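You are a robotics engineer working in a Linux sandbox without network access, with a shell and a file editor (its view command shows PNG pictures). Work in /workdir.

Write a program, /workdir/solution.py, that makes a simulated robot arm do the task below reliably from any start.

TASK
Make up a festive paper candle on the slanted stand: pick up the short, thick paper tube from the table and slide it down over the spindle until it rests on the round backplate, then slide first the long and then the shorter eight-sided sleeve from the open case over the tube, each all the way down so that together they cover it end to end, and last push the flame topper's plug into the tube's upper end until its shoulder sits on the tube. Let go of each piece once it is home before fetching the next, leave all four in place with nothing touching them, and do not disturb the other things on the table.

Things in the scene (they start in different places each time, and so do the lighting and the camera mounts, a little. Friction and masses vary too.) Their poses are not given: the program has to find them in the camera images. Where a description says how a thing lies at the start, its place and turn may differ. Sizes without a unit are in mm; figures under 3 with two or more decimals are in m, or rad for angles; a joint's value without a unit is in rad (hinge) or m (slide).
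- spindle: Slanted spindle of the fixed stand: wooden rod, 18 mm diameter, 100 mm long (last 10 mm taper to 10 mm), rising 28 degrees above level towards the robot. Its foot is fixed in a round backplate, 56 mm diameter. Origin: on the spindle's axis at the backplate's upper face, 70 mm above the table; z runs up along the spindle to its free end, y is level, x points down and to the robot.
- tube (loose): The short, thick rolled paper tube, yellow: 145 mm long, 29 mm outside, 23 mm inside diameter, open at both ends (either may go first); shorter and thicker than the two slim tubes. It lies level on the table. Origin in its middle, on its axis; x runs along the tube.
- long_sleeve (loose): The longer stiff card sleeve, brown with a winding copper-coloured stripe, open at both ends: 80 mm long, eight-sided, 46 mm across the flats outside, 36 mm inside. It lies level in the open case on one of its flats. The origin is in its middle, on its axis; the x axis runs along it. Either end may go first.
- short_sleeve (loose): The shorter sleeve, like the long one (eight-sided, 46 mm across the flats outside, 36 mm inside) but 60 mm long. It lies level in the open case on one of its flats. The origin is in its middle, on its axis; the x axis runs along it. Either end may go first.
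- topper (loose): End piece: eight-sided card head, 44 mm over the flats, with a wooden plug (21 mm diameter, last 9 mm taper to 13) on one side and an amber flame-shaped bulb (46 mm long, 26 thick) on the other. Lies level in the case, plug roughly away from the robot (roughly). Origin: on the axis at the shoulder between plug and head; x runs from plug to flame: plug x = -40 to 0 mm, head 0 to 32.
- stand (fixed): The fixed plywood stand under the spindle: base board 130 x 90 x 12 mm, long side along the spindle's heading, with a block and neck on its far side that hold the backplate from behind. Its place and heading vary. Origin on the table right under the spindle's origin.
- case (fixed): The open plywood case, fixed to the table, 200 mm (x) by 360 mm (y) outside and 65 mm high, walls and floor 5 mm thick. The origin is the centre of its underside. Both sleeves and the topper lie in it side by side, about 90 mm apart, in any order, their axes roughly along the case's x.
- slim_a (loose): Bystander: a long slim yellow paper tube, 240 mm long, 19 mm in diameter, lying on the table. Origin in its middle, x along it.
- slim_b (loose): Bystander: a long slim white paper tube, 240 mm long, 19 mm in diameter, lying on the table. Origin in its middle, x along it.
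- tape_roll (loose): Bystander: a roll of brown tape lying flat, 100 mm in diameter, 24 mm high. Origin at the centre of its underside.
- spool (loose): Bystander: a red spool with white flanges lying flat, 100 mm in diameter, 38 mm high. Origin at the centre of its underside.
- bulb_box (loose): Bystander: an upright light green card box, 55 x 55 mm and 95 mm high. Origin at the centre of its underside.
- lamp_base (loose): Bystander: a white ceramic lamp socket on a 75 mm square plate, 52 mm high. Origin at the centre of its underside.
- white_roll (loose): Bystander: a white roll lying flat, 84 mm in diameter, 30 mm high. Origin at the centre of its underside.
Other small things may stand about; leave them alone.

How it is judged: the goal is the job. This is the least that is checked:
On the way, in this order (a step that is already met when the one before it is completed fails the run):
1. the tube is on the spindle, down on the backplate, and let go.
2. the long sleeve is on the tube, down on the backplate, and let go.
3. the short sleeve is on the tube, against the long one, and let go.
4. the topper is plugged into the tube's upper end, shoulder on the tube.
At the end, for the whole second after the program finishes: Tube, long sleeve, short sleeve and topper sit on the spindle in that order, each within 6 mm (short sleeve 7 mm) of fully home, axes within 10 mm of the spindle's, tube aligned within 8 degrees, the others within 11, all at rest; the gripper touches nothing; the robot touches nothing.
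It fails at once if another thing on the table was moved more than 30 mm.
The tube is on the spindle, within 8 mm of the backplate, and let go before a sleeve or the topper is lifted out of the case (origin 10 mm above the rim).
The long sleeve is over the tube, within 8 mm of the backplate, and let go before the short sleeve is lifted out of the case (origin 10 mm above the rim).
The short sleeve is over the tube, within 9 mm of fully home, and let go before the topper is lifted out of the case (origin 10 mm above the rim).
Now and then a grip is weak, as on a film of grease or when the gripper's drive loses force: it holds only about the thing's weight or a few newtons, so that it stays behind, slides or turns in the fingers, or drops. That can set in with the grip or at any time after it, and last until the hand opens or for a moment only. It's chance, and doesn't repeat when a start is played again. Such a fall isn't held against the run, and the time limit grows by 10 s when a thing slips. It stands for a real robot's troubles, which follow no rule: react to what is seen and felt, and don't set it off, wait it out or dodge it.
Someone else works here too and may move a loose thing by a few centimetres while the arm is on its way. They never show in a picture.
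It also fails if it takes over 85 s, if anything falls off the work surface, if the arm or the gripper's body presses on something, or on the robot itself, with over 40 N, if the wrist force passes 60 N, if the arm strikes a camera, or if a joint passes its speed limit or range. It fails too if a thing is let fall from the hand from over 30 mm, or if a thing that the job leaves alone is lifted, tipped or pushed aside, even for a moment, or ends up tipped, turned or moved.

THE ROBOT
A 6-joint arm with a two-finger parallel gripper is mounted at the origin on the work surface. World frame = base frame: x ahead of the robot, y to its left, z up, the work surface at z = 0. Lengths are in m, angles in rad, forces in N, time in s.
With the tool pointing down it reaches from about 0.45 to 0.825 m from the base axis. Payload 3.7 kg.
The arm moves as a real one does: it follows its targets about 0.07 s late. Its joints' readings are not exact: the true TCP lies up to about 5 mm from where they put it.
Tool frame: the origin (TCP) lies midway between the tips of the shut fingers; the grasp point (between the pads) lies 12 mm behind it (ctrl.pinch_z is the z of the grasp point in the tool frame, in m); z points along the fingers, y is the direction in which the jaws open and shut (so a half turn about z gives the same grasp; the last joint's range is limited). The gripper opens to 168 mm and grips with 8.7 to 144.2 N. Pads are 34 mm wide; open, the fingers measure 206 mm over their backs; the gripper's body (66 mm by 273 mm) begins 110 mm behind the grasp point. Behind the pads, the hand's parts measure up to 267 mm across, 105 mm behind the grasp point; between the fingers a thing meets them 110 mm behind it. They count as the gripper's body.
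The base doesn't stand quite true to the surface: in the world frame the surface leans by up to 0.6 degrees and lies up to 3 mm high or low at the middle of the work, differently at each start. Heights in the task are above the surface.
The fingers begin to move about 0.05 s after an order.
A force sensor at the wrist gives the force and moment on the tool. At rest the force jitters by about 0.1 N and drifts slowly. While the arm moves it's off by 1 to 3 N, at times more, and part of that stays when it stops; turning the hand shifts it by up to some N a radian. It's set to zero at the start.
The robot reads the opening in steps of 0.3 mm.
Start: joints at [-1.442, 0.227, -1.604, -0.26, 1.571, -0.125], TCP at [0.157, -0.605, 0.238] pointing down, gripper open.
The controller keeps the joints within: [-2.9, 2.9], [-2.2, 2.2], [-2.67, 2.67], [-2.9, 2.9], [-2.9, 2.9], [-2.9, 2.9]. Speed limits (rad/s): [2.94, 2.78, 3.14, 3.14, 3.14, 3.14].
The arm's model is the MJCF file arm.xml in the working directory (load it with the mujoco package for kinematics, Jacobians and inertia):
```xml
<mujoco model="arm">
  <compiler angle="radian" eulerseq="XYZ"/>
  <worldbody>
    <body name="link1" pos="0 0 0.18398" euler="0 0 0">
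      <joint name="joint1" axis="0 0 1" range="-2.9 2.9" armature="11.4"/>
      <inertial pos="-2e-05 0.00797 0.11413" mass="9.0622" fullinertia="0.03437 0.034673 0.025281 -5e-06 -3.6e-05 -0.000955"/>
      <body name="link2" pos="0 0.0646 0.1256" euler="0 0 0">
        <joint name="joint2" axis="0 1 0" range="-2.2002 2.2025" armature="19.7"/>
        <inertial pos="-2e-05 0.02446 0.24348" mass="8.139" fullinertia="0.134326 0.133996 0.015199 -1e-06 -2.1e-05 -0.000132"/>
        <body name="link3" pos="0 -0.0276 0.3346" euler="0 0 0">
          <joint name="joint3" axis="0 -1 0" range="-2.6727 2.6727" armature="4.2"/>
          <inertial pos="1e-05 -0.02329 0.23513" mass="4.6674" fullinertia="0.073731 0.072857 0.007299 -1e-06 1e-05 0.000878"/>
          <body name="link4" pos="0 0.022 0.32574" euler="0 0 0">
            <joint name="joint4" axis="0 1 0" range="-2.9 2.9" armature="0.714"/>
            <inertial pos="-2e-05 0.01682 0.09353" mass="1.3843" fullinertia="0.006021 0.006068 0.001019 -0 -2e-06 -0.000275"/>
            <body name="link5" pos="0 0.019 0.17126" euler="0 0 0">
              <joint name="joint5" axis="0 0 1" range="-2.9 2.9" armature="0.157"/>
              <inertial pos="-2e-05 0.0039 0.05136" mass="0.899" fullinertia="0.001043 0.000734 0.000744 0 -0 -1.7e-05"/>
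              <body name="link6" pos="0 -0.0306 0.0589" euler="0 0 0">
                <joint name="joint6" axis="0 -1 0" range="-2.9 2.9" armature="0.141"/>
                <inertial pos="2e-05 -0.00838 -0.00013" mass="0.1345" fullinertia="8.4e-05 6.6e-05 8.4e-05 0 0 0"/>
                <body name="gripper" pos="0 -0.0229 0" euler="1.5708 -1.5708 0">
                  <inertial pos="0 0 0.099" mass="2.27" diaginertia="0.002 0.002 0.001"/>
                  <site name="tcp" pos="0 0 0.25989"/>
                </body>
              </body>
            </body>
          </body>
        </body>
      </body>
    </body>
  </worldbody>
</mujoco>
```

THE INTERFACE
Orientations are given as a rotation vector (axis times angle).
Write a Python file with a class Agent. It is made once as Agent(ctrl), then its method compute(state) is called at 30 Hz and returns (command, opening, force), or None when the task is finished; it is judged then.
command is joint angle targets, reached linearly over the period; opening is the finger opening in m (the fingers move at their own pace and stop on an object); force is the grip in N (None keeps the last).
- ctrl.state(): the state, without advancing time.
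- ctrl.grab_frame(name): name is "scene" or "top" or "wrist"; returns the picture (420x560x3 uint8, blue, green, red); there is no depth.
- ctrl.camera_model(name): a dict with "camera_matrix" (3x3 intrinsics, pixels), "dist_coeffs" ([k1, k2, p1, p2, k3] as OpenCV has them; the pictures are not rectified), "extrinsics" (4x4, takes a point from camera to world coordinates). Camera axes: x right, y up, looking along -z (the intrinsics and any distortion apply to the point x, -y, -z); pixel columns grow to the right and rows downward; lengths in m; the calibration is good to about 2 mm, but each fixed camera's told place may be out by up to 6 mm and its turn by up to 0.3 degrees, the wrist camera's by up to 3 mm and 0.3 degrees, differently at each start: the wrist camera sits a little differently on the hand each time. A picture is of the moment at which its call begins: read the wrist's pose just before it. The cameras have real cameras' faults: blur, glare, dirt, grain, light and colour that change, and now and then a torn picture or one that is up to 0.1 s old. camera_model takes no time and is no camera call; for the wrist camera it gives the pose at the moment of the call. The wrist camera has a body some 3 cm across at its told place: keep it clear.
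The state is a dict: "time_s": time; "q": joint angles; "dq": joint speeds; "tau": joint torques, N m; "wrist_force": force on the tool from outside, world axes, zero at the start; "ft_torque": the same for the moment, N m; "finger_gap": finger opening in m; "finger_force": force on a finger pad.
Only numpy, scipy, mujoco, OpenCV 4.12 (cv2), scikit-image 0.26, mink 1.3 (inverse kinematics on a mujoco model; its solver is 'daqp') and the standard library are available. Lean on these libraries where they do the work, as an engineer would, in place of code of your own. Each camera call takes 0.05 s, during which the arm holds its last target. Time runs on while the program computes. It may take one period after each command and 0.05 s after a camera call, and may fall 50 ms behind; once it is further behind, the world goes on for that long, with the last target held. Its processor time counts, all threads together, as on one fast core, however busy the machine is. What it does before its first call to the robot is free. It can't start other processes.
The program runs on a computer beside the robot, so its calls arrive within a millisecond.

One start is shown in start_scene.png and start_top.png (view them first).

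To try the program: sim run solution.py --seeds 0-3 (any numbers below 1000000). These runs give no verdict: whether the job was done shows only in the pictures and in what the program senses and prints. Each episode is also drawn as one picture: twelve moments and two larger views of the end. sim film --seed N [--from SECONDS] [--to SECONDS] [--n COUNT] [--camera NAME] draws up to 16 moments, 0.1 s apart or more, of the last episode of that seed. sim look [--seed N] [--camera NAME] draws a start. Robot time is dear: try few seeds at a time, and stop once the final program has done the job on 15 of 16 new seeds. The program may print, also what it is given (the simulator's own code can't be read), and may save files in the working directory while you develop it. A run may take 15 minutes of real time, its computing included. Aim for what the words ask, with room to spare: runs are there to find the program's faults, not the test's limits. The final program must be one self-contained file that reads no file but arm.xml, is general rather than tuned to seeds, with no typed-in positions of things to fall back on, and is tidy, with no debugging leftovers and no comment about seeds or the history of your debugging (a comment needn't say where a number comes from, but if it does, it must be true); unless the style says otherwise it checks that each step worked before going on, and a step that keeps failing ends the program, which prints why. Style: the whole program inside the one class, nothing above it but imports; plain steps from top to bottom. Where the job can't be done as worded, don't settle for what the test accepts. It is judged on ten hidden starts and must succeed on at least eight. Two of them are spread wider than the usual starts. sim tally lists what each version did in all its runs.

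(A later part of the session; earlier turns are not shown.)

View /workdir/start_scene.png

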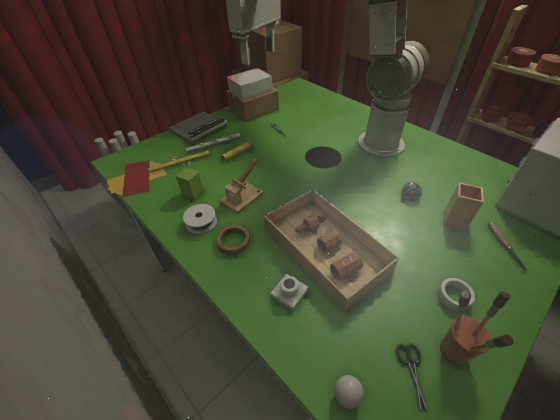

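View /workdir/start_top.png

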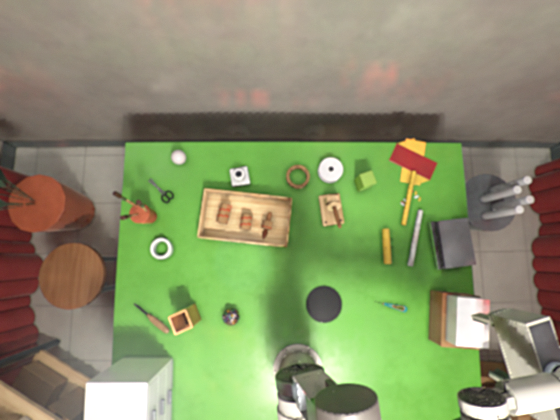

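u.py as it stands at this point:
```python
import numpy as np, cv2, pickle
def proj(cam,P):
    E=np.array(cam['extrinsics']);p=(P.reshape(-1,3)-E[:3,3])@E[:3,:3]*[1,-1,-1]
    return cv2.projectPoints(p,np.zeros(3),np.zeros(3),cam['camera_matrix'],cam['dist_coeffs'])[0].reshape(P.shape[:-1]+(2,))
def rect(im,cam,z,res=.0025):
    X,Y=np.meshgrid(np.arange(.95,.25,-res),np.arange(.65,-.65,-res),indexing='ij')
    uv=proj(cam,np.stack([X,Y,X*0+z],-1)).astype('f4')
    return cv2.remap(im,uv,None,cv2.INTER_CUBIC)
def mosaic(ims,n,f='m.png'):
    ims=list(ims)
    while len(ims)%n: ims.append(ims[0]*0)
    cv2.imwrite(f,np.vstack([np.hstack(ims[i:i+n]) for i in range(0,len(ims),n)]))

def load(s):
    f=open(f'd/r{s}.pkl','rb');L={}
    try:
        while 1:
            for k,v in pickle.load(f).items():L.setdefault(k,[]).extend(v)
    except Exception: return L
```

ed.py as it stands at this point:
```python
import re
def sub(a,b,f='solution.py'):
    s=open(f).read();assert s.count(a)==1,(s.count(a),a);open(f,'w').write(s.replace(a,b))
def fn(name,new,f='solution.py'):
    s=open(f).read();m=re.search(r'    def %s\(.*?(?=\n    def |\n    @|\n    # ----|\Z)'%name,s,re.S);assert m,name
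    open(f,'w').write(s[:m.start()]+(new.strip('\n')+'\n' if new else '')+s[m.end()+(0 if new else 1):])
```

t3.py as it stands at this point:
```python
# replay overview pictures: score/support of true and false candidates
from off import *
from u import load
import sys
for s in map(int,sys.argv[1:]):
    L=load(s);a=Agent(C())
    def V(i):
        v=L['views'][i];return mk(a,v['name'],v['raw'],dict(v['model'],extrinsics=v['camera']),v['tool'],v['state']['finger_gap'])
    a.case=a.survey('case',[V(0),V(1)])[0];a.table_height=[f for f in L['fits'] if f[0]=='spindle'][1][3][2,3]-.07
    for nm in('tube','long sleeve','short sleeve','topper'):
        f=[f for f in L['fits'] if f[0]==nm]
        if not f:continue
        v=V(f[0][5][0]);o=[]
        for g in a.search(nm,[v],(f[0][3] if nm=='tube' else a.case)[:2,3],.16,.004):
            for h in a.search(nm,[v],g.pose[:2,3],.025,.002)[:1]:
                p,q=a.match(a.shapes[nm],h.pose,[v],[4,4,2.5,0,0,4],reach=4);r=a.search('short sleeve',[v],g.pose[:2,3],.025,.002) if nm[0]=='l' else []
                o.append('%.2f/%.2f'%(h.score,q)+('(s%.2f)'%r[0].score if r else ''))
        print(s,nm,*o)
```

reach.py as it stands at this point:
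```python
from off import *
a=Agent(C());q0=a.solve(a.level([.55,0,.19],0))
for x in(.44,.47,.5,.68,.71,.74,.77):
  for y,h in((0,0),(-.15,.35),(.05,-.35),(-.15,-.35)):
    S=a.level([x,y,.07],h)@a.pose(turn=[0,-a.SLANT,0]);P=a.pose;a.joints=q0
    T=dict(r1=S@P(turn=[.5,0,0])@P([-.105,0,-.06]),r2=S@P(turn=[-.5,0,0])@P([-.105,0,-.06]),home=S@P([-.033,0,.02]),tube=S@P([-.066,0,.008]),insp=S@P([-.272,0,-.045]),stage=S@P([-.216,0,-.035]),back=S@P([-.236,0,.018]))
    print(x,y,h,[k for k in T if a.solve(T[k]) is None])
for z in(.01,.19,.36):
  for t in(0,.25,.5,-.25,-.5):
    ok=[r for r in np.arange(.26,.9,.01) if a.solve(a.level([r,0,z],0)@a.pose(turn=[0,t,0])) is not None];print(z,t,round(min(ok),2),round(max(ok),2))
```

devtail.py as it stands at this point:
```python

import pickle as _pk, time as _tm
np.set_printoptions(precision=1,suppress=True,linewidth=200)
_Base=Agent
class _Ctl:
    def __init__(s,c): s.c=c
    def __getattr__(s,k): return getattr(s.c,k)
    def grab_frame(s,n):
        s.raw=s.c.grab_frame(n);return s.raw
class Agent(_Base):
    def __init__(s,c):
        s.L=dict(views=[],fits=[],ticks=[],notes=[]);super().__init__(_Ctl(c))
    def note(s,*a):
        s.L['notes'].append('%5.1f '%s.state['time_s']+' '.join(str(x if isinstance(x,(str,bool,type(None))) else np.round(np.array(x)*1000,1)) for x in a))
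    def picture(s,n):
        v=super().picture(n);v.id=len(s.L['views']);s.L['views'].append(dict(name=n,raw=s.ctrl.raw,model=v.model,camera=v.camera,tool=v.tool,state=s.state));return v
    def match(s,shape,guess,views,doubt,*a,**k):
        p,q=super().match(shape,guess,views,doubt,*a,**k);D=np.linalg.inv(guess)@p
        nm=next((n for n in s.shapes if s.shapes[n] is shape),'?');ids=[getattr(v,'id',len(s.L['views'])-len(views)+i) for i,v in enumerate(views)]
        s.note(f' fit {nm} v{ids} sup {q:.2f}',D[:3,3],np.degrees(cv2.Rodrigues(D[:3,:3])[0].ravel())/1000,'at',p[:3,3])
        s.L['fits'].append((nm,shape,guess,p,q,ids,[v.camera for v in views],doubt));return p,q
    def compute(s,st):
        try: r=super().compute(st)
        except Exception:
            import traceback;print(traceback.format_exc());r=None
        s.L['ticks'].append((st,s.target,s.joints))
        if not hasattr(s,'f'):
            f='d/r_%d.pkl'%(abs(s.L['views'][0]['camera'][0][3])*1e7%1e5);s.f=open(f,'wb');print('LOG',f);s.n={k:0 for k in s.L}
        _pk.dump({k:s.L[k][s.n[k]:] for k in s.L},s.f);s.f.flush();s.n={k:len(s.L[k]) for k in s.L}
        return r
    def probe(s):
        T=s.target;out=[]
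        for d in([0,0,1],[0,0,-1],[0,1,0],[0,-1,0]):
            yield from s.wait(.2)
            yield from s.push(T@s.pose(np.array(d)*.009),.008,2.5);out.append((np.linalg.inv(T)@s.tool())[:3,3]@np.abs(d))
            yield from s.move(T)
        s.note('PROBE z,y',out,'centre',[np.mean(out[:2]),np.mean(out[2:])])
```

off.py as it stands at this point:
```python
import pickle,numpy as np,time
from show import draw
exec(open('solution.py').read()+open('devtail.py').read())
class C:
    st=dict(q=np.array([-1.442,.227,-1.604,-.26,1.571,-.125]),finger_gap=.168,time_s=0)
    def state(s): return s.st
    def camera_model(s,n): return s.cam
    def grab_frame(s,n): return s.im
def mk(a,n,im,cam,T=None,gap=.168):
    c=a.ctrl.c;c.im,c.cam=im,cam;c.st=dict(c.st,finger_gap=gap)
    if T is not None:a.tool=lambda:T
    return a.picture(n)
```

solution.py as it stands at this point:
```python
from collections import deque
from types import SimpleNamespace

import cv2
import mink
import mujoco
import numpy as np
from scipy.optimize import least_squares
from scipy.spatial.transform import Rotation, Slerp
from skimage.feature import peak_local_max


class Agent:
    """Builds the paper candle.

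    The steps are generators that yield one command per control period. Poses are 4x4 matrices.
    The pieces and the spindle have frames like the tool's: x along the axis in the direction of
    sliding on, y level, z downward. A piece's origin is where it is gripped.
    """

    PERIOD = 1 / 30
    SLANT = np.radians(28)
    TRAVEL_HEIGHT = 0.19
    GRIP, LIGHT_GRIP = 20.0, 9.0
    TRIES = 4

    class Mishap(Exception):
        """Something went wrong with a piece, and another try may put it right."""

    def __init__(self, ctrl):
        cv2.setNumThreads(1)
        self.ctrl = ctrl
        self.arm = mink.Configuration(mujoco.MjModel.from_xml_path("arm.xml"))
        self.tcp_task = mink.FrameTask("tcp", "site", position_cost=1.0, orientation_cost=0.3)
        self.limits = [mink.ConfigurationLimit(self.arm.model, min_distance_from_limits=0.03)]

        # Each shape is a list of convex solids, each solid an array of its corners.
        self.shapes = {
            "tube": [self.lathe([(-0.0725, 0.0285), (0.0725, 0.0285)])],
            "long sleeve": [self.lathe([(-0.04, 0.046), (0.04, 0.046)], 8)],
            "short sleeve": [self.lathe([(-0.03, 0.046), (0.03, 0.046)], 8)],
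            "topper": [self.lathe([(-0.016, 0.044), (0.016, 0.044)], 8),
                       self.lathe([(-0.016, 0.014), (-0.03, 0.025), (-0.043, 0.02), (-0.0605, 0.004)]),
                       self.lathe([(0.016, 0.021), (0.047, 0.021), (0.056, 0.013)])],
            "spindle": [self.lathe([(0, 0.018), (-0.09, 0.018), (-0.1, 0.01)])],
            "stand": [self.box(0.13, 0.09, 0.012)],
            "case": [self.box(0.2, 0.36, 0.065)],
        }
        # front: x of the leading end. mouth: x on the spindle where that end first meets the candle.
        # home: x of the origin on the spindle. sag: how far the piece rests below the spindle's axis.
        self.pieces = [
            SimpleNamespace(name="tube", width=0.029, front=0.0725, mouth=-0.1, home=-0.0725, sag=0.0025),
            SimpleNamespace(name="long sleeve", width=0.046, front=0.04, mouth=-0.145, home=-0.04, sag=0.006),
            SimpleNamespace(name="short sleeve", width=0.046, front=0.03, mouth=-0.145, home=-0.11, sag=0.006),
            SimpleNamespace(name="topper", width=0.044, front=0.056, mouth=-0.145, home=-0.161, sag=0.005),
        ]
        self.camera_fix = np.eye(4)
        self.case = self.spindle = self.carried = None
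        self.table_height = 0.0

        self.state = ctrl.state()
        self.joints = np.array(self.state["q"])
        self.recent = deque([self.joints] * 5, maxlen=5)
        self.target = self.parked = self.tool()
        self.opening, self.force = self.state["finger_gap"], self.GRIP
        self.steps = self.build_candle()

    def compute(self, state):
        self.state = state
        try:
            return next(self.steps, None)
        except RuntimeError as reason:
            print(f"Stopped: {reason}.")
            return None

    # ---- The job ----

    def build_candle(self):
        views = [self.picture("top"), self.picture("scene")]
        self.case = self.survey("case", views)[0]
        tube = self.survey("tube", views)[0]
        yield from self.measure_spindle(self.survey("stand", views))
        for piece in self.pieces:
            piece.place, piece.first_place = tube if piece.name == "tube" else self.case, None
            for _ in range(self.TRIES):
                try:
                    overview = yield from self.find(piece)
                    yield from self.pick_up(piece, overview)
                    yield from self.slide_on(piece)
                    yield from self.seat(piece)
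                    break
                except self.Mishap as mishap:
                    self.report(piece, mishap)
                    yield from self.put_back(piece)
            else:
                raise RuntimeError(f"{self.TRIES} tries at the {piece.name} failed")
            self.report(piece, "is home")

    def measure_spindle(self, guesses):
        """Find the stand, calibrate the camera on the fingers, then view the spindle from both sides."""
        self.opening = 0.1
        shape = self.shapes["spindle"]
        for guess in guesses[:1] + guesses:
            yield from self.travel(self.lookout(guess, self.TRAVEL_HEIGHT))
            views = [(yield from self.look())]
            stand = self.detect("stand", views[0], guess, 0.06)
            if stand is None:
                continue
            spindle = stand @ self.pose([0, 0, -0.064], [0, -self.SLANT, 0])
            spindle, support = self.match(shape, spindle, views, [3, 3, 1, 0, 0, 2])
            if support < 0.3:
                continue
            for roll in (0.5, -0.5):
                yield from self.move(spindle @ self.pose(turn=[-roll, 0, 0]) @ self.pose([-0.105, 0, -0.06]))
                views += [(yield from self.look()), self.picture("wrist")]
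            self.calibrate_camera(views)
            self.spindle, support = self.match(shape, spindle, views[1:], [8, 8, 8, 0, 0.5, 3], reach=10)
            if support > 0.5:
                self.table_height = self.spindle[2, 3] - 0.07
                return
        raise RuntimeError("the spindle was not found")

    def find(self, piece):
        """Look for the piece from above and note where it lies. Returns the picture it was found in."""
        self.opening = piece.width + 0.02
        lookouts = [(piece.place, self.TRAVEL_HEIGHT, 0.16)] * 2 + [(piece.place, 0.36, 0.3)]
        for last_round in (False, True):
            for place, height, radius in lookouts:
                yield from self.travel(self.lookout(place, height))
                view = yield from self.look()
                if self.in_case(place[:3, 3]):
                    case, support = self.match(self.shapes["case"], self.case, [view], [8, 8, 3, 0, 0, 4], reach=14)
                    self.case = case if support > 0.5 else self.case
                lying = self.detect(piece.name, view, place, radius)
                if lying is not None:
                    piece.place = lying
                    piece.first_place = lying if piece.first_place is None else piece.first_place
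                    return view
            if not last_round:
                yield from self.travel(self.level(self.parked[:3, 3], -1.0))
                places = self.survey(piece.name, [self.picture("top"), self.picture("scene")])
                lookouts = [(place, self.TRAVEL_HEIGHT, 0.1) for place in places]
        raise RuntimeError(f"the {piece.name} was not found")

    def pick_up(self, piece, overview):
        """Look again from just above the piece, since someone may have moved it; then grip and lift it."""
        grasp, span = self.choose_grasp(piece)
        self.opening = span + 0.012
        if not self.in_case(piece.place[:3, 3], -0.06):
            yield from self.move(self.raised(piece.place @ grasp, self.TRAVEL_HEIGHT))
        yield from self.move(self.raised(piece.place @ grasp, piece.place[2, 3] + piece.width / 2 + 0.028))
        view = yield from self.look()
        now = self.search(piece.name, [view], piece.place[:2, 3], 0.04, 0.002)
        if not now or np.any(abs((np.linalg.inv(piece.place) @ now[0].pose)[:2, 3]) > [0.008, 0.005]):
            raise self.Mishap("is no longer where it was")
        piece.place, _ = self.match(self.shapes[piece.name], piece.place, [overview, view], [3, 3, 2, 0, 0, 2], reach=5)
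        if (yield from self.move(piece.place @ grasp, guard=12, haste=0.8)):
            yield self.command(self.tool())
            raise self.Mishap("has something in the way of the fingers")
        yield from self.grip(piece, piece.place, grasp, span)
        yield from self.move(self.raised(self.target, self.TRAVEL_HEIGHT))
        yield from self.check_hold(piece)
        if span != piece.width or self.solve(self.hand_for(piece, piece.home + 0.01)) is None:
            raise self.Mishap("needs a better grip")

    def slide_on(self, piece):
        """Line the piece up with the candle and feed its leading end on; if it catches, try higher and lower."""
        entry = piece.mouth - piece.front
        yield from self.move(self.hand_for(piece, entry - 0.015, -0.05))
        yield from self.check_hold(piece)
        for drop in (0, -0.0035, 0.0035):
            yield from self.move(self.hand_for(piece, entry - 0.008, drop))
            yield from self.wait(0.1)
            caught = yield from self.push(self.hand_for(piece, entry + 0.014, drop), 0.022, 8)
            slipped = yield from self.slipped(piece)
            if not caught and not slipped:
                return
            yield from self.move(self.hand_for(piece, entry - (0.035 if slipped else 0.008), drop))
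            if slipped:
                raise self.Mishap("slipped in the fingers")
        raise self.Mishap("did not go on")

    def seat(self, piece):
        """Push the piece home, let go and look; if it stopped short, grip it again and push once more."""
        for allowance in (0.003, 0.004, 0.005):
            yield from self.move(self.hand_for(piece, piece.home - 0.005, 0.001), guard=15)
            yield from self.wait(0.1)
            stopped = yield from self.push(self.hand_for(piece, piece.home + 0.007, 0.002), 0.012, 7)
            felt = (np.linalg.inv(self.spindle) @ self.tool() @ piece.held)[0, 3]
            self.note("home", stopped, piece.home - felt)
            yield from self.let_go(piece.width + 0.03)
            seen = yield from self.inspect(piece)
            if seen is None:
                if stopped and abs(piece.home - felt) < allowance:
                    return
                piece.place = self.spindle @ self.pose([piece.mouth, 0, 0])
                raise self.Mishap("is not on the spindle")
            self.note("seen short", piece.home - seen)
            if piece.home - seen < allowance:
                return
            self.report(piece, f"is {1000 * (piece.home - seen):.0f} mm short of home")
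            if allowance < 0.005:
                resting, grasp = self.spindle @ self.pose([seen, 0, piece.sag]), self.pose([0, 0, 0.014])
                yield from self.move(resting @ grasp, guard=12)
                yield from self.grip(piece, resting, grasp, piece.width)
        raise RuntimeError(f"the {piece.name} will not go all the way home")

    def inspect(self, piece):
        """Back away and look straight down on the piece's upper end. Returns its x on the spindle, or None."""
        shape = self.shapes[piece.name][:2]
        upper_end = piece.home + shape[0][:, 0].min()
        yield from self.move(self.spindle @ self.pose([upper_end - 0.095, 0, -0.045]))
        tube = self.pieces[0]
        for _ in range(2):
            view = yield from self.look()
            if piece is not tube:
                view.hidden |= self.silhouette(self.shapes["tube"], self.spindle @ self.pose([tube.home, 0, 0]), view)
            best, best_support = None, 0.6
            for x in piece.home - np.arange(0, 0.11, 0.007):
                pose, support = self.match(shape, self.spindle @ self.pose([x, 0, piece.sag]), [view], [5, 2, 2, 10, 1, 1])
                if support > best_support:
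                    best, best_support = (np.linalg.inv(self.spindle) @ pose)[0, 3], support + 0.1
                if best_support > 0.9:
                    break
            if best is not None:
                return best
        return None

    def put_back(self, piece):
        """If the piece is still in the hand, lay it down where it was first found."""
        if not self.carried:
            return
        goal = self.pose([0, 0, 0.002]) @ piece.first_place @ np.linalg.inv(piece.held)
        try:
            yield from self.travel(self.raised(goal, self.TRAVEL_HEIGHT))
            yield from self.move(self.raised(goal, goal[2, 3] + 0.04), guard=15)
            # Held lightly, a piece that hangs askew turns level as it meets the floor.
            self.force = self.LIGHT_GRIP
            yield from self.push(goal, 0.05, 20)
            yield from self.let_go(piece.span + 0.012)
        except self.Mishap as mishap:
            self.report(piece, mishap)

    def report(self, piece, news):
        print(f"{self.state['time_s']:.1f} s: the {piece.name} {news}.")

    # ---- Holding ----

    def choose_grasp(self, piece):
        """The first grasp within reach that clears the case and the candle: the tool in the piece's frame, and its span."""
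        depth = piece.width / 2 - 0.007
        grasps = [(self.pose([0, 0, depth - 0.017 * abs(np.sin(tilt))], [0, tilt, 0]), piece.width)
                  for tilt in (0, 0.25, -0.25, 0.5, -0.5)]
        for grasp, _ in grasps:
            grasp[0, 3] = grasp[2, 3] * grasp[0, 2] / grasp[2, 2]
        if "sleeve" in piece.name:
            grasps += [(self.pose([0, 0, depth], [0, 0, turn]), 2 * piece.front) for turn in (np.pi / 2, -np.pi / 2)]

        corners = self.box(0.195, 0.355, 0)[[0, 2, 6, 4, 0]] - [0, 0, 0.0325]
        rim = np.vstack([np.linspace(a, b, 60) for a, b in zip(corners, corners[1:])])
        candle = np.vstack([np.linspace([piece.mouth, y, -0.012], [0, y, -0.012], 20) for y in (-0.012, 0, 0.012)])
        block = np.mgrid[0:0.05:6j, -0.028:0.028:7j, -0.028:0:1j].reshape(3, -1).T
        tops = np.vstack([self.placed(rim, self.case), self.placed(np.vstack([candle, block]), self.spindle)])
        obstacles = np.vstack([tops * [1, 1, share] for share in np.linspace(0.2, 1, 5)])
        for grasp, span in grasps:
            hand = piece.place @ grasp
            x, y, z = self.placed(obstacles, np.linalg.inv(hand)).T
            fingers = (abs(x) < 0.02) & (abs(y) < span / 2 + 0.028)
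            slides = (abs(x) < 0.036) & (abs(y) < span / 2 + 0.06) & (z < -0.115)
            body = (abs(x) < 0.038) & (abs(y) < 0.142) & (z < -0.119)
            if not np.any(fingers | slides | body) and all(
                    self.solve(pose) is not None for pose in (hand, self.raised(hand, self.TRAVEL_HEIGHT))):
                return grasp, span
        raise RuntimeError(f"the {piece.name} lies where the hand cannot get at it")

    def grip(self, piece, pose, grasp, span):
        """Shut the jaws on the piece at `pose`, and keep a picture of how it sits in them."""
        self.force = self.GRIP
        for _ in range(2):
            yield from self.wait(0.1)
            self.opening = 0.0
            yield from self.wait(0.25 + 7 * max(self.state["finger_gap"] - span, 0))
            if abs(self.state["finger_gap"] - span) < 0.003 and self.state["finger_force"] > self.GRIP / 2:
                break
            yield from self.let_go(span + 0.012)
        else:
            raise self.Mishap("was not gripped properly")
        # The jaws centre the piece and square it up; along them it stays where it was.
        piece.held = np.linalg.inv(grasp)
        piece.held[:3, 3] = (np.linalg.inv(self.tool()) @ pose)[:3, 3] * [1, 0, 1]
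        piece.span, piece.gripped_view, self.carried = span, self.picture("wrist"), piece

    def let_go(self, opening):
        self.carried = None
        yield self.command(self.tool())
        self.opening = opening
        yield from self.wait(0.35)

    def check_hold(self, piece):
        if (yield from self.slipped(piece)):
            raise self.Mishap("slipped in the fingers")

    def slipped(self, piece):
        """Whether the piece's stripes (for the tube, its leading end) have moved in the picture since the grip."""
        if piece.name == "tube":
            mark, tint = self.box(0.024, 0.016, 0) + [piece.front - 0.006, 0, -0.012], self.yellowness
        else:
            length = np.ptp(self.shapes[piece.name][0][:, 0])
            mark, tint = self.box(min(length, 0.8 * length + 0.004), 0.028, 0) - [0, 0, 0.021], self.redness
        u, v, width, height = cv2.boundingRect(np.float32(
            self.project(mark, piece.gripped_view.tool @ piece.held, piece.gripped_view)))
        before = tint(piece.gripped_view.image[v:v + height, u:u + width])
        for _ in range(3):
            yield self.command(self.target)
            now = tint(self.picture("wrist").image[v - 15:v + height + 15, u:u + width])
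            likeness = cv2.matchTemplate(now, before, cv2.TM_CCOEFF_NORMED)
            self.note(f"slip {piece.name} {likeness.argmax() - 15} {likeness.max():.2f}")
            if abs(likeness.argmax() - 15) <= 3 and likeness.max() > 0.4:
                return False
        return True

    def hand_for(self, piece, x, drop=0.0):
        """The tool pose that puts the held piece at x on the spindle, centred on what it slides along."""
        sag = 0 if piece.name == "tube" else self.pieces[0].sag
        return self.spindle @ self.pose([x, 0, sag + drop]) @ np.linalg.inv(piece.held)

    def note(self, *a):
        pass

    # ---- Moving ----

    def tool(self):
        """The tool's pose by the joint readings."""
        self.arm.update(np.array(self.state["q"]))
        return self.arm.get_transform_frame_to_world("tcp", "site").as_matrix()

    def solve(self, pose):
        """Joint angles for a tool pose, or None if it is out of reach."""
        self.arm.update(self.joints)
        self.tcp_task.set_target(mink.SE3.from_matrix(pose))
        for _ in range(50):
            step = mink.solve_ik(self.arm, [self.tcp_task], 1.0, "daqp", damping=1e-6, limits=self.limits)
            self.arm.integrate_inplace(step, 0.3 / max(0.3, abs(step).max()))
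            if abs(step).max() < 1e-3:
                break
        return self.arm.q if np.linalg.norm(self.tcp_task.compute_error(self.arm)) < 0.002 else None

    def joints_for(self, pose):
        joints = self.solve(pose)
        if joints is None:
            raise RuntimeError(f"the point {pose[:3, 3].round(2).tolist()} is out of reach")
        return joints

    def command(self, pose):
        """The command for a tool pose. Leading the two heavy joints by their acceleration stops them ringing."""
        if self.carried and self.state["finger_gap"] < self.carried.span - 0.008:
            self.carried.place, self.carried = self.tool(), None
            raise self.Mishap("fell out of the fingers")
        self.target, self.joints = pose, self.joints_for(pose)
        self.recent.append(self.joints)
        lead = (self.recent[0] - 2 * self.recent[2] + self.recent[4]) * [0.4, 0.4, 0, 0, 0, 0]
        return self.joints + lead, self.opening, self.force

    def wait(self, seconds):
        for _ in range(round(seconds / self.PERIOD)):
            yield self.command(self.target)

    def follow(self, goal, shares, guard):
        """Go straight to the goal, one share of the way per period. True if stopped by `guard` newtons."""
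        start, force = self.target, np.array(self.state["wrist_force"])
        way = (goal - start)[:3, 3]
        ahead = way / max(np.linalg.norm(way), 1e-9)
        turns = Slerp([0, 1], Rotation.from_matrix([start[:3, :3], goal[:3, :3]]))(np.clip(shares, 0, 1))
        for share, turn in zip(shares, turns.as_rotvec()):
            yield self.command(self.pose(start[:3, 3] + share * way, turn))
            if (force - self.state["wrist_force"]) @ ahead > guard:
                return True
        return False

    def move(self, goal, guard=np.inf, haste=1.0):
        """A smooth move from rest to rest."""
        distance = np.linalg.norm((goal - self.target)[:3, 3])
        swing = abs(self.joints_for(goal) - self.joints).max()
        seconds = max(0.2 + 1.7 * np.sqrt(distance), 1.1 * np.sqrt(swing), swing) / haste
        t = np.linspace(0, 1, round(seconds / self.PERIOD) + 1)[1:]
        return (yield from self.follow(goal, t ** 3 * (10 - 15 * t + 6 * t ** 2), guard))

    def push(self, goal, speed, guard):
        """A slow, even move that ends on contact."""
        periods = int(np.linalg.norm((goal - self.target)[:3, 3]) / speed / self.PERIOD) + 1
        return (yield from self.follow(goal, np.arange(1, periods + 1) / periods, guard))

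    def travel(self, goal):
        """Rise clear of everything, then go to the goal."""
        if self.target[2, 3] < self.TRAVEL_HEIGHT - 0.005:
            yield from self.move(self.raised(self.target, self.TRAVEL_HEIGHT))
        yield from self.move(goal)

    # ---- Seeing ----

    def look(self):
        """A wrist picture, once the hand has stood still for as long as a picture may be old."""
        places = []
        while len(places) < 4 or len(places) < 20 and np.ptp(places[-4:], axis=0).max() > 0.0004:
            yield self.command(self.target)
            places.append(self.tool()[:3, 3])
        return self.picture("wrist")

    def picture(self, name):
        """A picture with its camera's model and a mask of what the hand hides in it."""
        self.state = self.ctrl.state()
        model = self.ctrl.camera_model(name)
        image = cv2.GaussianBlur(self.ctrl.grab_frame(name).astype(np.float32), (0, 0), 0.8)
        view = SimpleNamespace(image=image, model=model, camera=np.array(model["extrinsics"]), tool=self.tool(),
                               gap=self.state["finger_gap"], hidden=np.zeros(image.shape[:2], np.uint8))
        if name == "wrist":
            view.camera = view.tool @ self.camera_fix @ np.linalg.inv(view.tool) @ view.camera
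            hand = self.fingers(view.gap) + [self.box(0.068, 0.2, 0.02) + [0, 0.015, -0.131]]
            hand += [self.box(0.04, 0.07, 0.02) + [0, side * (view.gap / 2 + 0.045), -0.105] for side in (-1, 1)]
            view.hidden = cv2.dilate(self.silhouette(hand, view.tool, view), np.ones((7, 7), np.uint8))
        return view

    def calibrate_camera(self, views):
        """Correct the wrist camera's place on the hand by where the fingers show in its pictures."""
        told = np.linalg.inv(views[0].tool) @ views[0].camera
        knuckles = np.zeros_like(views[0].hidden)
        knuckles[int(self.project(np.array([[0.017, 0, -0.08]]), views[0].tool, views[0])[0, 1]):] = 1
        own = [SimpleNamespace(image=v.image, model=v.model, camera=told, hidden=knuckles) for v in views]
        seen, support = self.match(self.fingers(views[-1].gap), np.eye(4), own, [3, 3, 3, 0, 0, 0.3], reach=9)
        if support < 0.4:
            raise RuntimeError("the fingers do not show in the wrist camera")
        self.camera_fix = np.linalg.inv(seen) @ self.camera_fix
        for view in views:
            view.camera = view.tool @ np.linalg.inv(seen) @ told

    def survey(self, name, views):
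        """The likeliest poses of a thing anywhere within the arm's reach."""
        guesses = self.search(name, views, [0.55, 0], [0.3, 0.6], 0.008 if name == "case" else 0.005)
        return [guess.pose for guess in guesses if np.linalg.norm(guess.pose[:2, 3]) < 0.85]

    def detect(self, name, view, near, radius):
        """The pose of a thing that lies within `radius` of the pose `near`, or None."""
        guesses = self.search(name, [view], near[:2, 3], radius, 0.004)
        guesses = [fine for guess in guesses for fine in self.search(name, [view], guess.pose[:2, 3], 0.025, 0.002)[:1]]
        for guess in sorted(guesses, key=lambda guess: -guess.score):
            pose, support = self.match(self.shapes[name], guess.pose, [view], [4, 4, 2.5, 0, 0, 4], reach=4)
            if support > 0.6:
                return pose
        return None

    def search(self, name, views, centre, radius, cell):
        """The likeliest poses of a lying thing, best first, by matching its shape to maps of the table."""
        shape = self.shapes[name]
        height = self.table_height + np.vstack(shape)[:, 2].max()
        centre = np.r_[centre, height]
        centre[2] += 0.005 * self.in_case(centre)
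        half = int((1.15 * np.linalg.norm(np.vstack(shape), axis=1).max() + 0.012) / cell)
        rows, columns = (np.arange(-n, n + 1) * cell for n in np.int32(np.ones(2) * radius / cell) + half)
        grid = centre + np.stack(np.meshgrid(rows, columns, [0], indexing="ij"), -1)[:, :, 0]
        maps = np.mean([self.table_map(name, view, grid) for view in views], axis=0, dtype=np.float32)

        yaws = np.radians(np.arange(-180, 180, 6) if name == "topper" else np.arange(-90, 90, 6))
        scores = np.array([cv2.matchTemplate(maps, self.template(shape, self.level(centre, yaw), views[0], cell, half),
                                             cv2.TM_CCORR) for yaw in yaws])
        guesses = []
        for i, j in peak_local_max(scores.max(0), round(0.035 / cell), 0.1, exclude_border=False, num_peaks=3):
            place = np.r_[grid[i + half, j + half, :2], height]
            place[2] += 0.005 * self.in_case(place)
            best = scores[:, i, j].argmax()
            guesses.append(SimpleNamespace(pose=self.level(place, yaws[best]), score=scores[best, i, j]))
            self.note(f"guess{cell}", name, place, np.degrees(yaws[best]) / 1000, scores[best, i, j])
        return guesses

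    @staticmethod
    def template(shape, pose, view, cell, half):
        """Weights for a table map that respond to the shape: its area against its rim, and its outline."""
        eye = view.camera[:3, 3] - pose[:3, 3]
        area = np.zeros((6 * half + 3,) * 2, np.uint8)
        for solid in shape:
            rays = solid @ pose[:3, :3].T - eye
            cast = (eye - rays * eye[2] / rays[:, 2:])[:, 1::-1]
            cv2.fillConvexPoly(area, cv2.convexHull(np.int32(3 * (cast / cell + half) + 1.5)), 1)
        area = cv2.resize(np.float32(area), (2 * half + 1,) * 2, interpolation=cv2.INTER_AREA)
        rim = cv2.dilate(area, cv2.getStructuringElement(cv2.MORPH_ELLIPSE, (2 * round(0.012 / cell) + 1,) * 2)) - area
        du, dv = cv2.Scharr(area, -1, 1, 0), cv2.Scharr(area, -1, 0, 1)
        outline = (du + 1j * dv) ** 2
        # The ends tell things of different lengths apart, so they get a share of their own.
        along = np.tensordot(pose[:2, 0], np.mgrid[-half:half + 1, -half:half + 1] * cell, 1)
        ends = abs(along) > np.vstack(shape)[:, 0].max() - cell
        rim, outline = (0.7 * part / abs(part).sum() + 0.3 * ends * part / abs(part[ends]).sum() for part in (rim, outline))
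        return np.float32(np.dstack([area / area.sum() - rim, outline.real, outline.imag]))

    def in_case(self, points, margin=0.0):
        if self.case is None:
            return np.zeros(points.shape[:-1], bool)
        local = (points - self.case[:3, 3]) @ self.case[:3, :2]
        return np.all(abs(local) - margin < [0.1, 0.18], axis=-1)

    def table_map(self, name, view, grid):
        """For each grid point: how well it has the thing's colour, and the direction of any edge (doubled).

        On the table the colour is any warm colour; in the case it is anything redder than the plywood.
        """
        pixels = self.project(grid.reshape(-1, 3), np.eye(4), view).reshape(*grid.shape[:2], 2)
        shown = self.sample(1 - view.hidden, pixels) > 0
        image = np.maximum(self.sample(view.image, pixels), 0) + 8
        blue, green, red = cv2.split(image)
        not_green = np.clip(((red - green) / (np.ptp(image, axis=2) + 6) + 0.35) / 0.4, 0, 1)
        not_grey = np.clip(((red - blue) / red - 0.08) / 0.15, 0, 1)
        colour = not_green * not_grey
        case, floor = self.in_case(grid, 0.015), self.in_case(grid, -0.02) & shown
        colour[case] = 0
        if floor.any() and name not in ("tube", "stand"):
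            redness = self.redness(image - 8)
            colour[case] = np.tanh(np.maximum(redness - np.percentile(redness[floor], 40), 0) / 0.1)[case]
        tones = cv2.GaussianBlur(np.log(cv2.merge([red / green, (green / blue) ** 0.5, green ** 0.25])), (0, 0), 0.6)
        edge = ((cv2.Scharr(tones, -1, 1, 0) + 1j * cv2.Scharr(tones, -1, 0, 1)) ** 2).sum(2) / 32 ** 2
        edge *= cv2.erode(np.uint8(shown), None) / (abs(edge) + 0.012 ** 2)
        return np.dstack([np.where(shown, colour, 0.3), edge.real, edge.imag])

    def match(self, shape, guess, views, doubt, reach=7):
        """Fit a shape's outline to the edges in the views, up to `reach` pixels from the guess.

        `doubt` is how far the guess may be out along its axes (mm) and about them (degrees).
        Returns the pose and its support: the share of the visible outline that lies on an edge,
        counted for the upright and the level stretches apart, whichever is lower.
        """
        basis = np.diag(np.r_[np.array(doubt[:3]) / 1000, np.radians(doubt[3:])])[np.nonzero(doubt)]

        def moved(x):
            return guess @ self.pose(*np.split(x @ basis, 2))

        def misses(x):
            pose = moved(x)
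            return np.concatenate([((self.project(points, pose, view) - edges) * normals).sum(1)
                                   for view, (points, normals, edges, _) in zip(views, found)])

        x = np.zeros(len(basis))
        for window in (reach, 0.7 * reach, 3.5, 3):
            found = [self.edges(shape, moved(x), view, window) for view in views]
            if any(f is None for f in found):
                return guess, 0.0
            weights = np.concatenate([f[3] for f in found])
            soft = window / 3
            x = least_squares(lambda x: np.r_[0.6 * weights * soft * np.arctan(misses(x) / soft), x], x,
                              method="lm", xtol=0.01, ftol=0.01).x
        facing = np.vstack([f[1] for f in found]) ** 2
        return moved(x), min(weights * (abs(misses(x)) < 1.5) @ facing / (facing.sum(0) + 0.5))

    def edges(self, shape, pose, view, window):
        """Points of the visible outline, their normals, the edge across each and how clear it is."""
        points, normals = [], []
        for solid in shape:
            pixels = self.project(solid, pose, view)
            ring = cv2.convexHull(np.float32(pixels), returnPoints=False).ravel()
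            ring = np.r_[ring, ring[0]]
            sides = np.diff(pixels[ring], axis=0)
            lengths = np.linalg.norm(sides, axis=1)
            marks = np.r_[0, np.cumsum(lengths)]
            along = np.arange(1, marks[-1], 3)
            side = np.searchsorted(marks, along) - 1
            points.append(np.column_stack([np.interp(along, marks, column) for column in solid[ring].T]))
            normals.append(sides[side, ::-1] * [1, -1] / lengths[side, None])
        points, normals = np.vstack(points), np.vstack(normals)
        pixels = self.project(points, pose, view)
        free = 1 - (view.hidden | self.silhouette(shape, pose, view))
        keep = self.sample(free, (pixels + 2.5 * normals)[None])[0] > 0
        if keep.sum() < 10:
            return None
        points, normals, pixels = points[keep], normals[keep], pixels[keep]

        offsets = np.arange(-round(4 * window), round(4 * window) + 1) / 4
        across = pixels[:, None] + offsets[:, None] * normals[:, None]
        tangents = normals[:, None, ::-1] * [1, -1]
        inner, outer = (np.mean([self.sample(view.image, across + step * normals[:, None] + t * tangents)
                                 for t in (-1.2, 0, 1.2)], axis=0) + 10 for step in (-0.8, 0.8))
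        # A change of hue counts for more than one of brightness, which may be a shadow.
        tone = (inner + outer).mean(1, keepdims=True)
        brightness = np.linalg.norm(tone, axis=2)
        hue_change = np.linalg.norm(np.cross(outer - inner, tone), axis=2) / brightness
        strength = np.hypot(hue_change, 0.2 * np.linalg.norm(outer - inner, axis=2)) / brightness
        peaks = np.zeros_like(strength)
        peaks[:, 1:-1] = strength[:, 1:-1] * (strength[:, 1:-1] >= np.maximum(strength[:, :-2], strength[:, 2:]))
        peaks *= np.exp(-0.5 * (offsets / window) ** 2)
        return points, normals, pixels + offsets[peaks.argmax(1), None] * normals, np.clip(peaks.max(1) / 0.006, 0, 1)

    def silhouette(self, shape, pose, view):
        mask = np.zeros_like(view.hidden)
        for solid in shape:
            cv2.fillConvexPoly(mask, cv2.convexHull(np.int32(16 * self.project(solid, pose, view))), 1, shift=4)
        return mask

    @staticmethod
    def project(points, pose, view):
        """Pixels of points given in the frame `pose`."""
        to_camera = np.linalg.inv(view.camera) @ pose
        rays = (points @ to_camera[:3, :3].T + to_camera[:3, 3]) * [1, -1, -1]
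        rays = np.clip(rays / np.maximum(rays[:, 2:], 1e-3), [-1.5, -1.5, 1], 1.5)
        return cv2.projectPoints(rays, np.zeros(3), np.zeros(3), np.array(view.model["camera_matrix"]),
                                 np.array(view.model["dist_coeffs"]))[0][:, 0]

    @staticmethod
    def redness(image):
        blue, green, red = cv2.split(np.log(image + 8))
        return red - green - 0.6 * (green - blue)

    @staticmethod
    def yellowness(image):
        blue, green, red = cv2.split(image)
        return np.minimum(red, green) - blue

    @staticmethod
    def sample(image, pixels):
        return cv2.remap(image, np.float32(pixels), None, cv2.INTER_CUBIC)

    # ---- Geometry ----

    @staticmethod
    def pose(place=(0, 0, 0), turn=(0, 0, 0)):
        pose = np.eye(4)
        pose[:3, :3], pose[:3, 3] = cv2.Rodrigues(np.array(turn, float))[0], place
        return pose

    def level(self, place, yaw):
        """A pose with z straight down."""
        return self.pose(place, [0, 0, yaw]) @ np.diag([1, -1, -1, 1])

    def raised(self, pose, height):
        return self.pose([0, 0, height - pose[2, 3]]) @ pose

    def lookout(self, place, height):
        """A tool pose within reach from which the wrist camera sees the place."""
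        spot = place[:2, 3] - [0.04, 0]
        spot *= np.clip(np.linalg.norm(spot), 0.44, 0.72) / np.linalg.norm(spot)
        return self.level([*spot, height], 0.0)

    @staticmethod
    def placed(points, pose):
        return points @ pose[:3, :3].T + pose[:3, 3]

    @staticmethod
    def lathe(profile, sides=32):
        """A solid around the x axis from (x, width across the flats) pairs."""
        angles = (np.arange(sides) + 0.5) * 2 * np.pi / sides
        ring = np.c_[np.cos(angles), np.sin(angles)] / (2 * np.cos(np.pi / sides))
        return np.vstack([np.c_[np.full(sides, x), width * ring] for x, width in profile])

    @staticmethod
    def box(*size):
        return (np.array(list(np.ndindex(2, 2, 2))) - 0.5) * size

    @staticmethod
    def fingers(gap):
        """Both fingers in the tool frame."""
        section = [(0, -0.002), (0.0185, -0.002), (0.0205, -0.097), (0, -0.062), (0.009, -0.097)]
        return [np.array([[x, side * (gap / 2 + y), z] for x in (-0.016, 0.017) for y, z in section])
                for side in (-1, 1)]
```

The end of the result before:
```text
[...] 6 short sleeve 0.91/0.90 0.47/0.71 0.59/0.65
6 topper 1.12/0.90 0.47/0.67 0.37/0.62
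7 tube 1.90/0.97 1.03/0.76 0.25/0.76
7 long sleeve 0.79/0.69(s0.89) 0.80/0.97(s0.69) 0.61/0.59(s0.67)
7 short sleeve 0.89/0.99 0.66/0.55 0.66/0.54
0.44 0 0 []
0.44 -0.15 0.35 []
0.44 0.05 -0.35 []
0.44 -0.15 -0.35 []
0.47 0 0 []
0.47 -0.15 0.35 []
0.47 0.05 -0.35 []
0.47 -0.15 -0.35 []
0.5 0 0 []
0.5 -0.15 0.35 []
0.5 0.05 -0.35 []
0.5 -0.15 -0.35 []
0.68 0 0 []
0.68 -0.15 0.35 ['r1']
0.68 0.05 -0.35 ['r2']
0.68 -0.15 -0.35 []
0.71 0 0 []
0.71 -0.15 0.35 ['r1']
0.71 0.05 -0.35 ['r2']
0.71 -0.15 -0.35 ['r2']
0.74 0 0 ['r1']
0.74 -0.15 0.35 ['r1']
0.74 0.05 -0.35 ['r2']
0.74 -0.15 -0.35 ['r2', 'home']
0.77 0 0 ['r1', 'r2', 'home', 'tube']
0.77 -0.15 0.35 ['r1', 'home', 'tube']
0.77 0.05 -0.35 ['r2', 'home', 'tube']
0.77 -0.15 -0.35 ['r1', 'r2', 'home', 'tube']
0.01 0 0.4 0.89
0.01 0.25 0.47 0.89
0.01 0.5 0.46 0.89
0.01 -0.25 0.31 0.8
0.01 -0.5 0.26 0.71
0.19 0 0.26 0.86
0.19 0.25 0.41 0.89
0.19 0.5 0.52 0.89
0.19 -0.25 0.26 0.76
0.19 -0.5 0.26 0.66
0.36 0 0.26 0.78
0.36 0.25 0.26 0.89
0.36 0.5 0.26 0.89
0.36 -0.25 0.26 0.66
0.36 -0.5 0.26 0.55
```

```bash
cd /workdir; cat > t4.py <<'E'
from u import *
o=[]
for s in(3,6,7):
    L=load(s);f=[f for f in L['fits'] if f[0]=='long sleeve'];im=L['views'][f[0][5][0]]['raw'][:300]
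    b,g,r=cv2.split(np.log(cv2.GaussianBlur(im.astype('f4'),(0,0),1.2)+8))
    o+=[im]+[cv2.cvtColor(np.clip((f-np.median(f[100:200,150:400]))*600+100,0,255).astype('u1'),8) for f in(r-g-.6*(g-b),r-g-.2*(g-b))]
mosaic(o,3)
E
python t4.py
```

View /workdir/m.png

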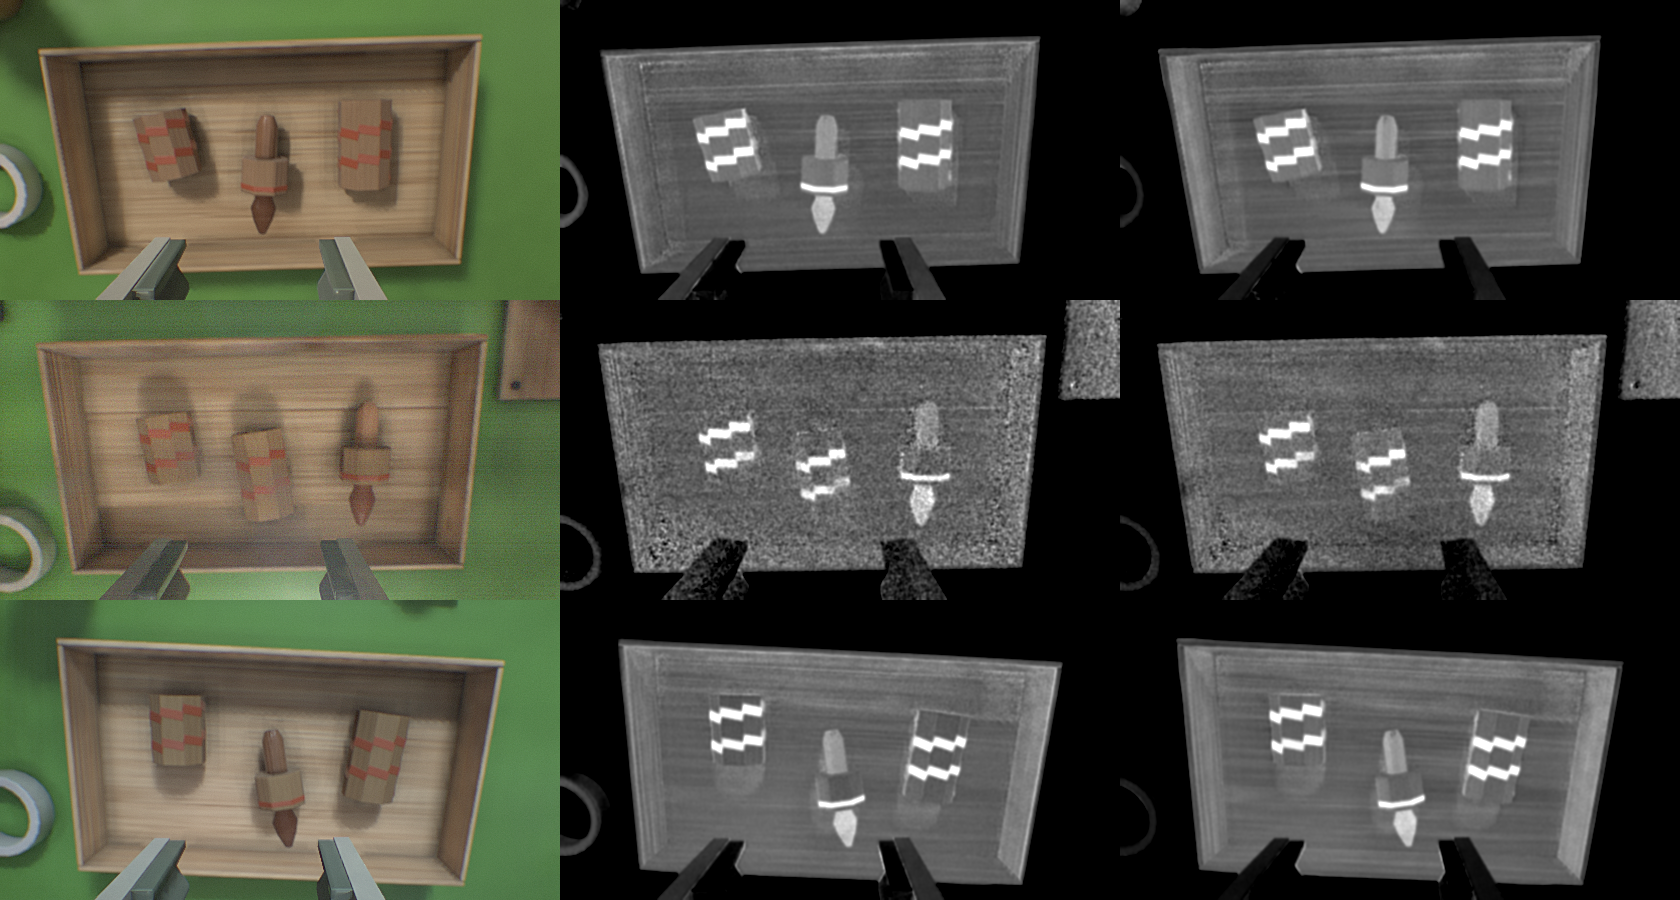

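```bash
cd /workdir; python - <<'E'
from ed import *
fn('detect','''
    def detect(self, name, view, near, radius):
        """The pose of a thing that lies within `radius` of the pose `near`, or None."""
        rivals = {"long sleeve": ["short sleeve", "topper"], "short sleeve": ["topper"]}.get(name, [])
        least_score = 1.25 if name == "tube" else 0.6
        candidates = []
        for rough in self.search(name, [view], near[:2, 3], radius, 0.004):
            own, *others = (self.search(n, [view], rough.pose[:2, 3], 0.03, 0.002)[0] for n in [name] + rivals)
            lead = own.score - max([other.score for other in others], default=0)
            self.note(f"cand {name} {own.score:.2f} lead {lead:.2f}", own.pose[:3, 3])
            if own.score > least_score and lead > -0.1:
                candidates.append((own.score + lead, own.pose))
            if own.score > 1.25 and lead > 0.15:
                break
        for _, guess in sorted(candidates, key=lambda candidate: -candidate[0]):
            pose, support = self.match(self.shapes[name], guess, [view], [4, 4, 2.5, 0, 0, 4], reach=4)
            if support > 0.4:
                return pose
        return None
''')
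sub('round(0.035 / cell), 0.1, exclude_border=False','round(0.035 / cell), -1, exclude_border=False')
sub('''        now = self.search(piece.name, [view], piece.place[:2, 3], 0.04, 0.002)
        if not now or np.any(abs((np.linalg.inv(piece.place) @ now[0].pose)[:2, 3]) > [0.008, 0.005]):
''','''        here, nearby = (self.search(piece.name, [view], piece.place[:2, 3], radius, 0.002)[0] for radius in (0.004, 0.05))
        self.note(f"again {here.score:.2f} {nearby.score:.2f}")
        if here.score < max(nearby.score - 0.15, 0.4):
''')
sub('piece.place, [overview, view], [3, 3, 2, 0, 0, 2], reach=5)','piece.place, [overview, view], [3, 3, 2, 0, 0, 2], reach=5)')
sub('''        for window in (reach, 0.7 * reach, 3.5, 3):
''','''        for window in (reach, 0.7 * reach, 3.5, 3, None):
''')
sub('moved(x), view, window) for','moved(x), view, window or 6) for')
s=open('solution.py').read()
a=s.index("        x = np.zeros(len(basis))");b=s.index("    def edges(")
s=s[:a]+'''        x = np.zeros(len(basis))
        for window in (reach, 0.7 * reach, 3.5, 3):
            found = [self.edges(shape, moved(x), view, window) for view in views]
            weights, soft = np.concatenate([f.clarity for f in found]), window / 3
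            x = least_squares(lambda x: np.r_[0.6 * weights * soft * np.arctan(misses(x) / soft), x], x,
                              method="lm", xtol=0.01, ftol=0.01).x
        found = [self.edges(shape, moved(x), view, 6) for view in views]
        hits = np.concatenate([f.clarity for f in found]) * (abs(misses(x)) < 1.5)
        facing = np.vstack([f.normals[f.shown] for f in found]) ** 2
        return moved(x), min(hits[np.concatenate([f.shown for f in found])] @ facing / (facing.sum(0) + 0.5))

'''+s[b:]
open('solution.py','w').write(s)
sub('''((self.project(points, pose, view) - edges) * normals).sum(1)
                                   for view, (points, normals, edges, _) in zip(views, found)])''','''((self.project(f.points, pose, view) - f.pixels) * f.normals).sum(1)
                                   for view, f in zip(views, found)])''')
sub('''        keep = self.sample(free, (pixels + 2.5 * normals)[None])[0] > 0
        if keep.sum() < 10:
            return None
        points, normals, pixels = points[keep], normals[keep], pixels[keep]
''','''        shown = self.sample(free, (pixels + 2.5 * normals)[None])[0] > 0
''')
sub('''        return points, normals, pixels + offsets[peaks.argmax(1), None] * normals, np.clip(peaks.max(1) / 0.006, 0, 1)''',
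'''        return SimpleNamespace(points=points, normals=normals, pixels=pixels + offsets[peaks.argmax(1), None] * normals,
                               shown=shown, clarity=shown * np.clip(peaks.max(1) / 0.006, 0, 1))''')
sub('Points of the visible outline, their normals, the edge across each and how clear it is.','Points along the outline with their normals, the nearest edge across each, and how clear it is.')
sub('''"""A picture with its camera's model and a mask of what the hand hides in it."""''','''"""The median of some frames, with the camera's model and a mask of what the hand hides."""''')
sub('def picture(self, name):','def picture(self, name, frames=3):')
sub('''        image = cv2.GaussianBlur(self.ctrl.grab_frame(name).astype(np.float32), (0, 0), 0.8)
''','''        image = np.median([self.ctrl.grab_frame(name) for _ in range(frames)], axis=0)
        image = cv2.GaussianBlur(np.float32(image), (0, 0), 0.8)
''')
sub('tint(self.picture("wrist").image','tint(self.picture("wrist", 1).image')
sub('''                yield from self.move(spindle @ self.pose(turn=[-roll, 0, 0]) @ self.pose([-0.105, 0, -0.06]))
                views += [(yield from self.look()), self.picture("wrist")]
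''','''                sides = [spindle @ self.pose(turn=[roll, 0, 0]) @ self.pose([-0.105, 0, -0.06], [0, tilt, 0])
                         for tilt in (0, 0.2, 0.4)]
                yield from self.move(next((side for side in sides if self.in_easy_reach(side)), sides[-1]))
                views.append((yield from self.look()))
''')
sub('for roll in (0.5, -0.5)','for roll in (-0.5, 0.5)')
sub('''    def joints_for(''','''    def in_easy_reach(self, pose):
        """Whether the arm gets there with the elbow still bent."""
        joints = self.solve(pose)
        return joints is not None and joints[2] < -0.45

    def joints_for(''')
sub('self.solve(self.hand_for(piece, piece.home + 0.01)) is None','tilted and not self.in_easy_reach(self.hand_for(piece, piece.home))')
sub('''        if span != piece.width or''','''        tilted = abs(grasp[0, 2]) > 0.01
        if span != piece.width or''')
sub('''            if not np.any(fingers | slides | body) and all(
                    self.solve(pose) is not None for pose in (hand, self.raised(hand, self.TRAVEL_HEIGHT))):
''','''            clear = not np.any(fingers | slides | body)
            if clear and self.in_easy_reach(hand) and self.in_easy_reach(self.raised(hand, self.TRAVEL_HEIGHT)):
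''')
sub("def picture(s,n):\n        v=super().picture(n);","def picture(s,n,k=3):\n        s.ctrl.fr=[];v=super().picture(n,k);s.ctrl.raw=np.median(s.ctrl.fr,0).astype('u1') if 0 else _med(s.ctrl.fr);",'devtail.py')
sub("s.raw=s.c.grab_frame(n);return s.raw","s.fr.append(s.c.grab_frame(n));return s.fr[-1]\ndef _med(f): return f[0] if len(f)<3 else np.maximum(np.minimum(f[0],f[1]),np.minimum(np.maximum(f[0],f[1]),f[2]))",'devtail.py')
E
python t3.py 0 1 2 3 4 5 6 7; python -c "
import numpy as np,time
f=[np.random.randint(0,255,(420,560,3),'u1') for _ in range(3)]
for k in(3,1):t=time.time();np.median(f[:k],axis=0);print(time.time()-t)"; python reach.py | tail -15
```

```text
0 tube 1.81/0.97 1.06/0.66 0.60/0.22
0 long sleeve 1.43/0.90(s1.16) 1.06/0.72(s1.39) 0.94/0.60(s0.86)
0 short sleeve 1.37/0.93 0.88/0.52 0.74/0.34
0 topper 1.37/0.67 0.61/0.32 0.62/0.35
1 tube 1.90/0.98 0.94/0.26 0.76/0.28
1 long sleeve 1.59/0.94(s1.25) 1.12/0.51(s1.45) 0.88/0.39(s0.96)
1 short sleeve 1.42/0.86 0.96/0.43 0.42/0.21
1 topper 1.45/0.56 0.35/0.48 0.45/0.27
2 tube 1.87/0.98 0.96/0.52 0.61/0.35
2 long sleeve 1.30/0.89(s1.03) 1.01/0.77(s1.27) 0.84/0.45(s0.81)
3 tube 1.86/0.98 1.01/0.46 0.64/0.60
3 long sleeve 1.07/0.72(s0.94) 0.92/0.58(s1.27) 0.77/0.50(s0.65)
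3 short sleeve 1.25/0.83 0.67/0.60 0.42/0.53
3 topper 1.15/0.46 0.53/0.28 0.44/0.46
4 tube 1.89/0.98 0.89/0.49 0.32/0.30
4 long sleeve 1.42/0.80(s1.15) 1.08/0.66(s1.53) 0.77/0.48(s0.83)
4 short sleeve 1.53/0.86 0.78/0.54 0.68/0.47
5 tube 1.85/0.97 0.24/0.56 0.24/0.47
6 tube 1.89/0.97 0.83/0.57 0.32/0.37
6 long sleeve 0.78/0.61(s0.75) 0.66/0.58(s0.90) 0.49/0.53(s0.44)
6 short sleeve 0.91/0.69 0.47/0.52 0.59/0.47
6 topper 1.12/0.55 0.47/0.42 0.37/0.38
7 tube 1.90/0.92 1.03/0.45 0.25/0.76
7 long sleeve 0.79/0.62(s0.89) 0.80/0.74(s0.69) 0.61/0.23(s0.67)
7 short sleeve 0.89/0.88 0.66/0.32 0.66/0.39
0.02622199058532715
0.002346515655517578
0.01 0 0.4 0.89
0.01 0.25 0.47 0.89
0.01 0.5 0.46 0.89
0.01 -0.25 0.31 0.8
0.01 -0.5 0.26 0.71
0.19 0 0.26 0.86
0.19 0.25 0.41 0.89
0.19 0.5 0.52 0.89
0.19 -0.25 0.26 0.76
0.19 -0.5 0.26 0.66
0.36 0 0.26 0.78
0.36 0.25 0.26 0.89
0.36 0.5 0.26 0.89
0.36 -0.25 0.26 0.66
0.36 -0.5 0.26 0.55
```

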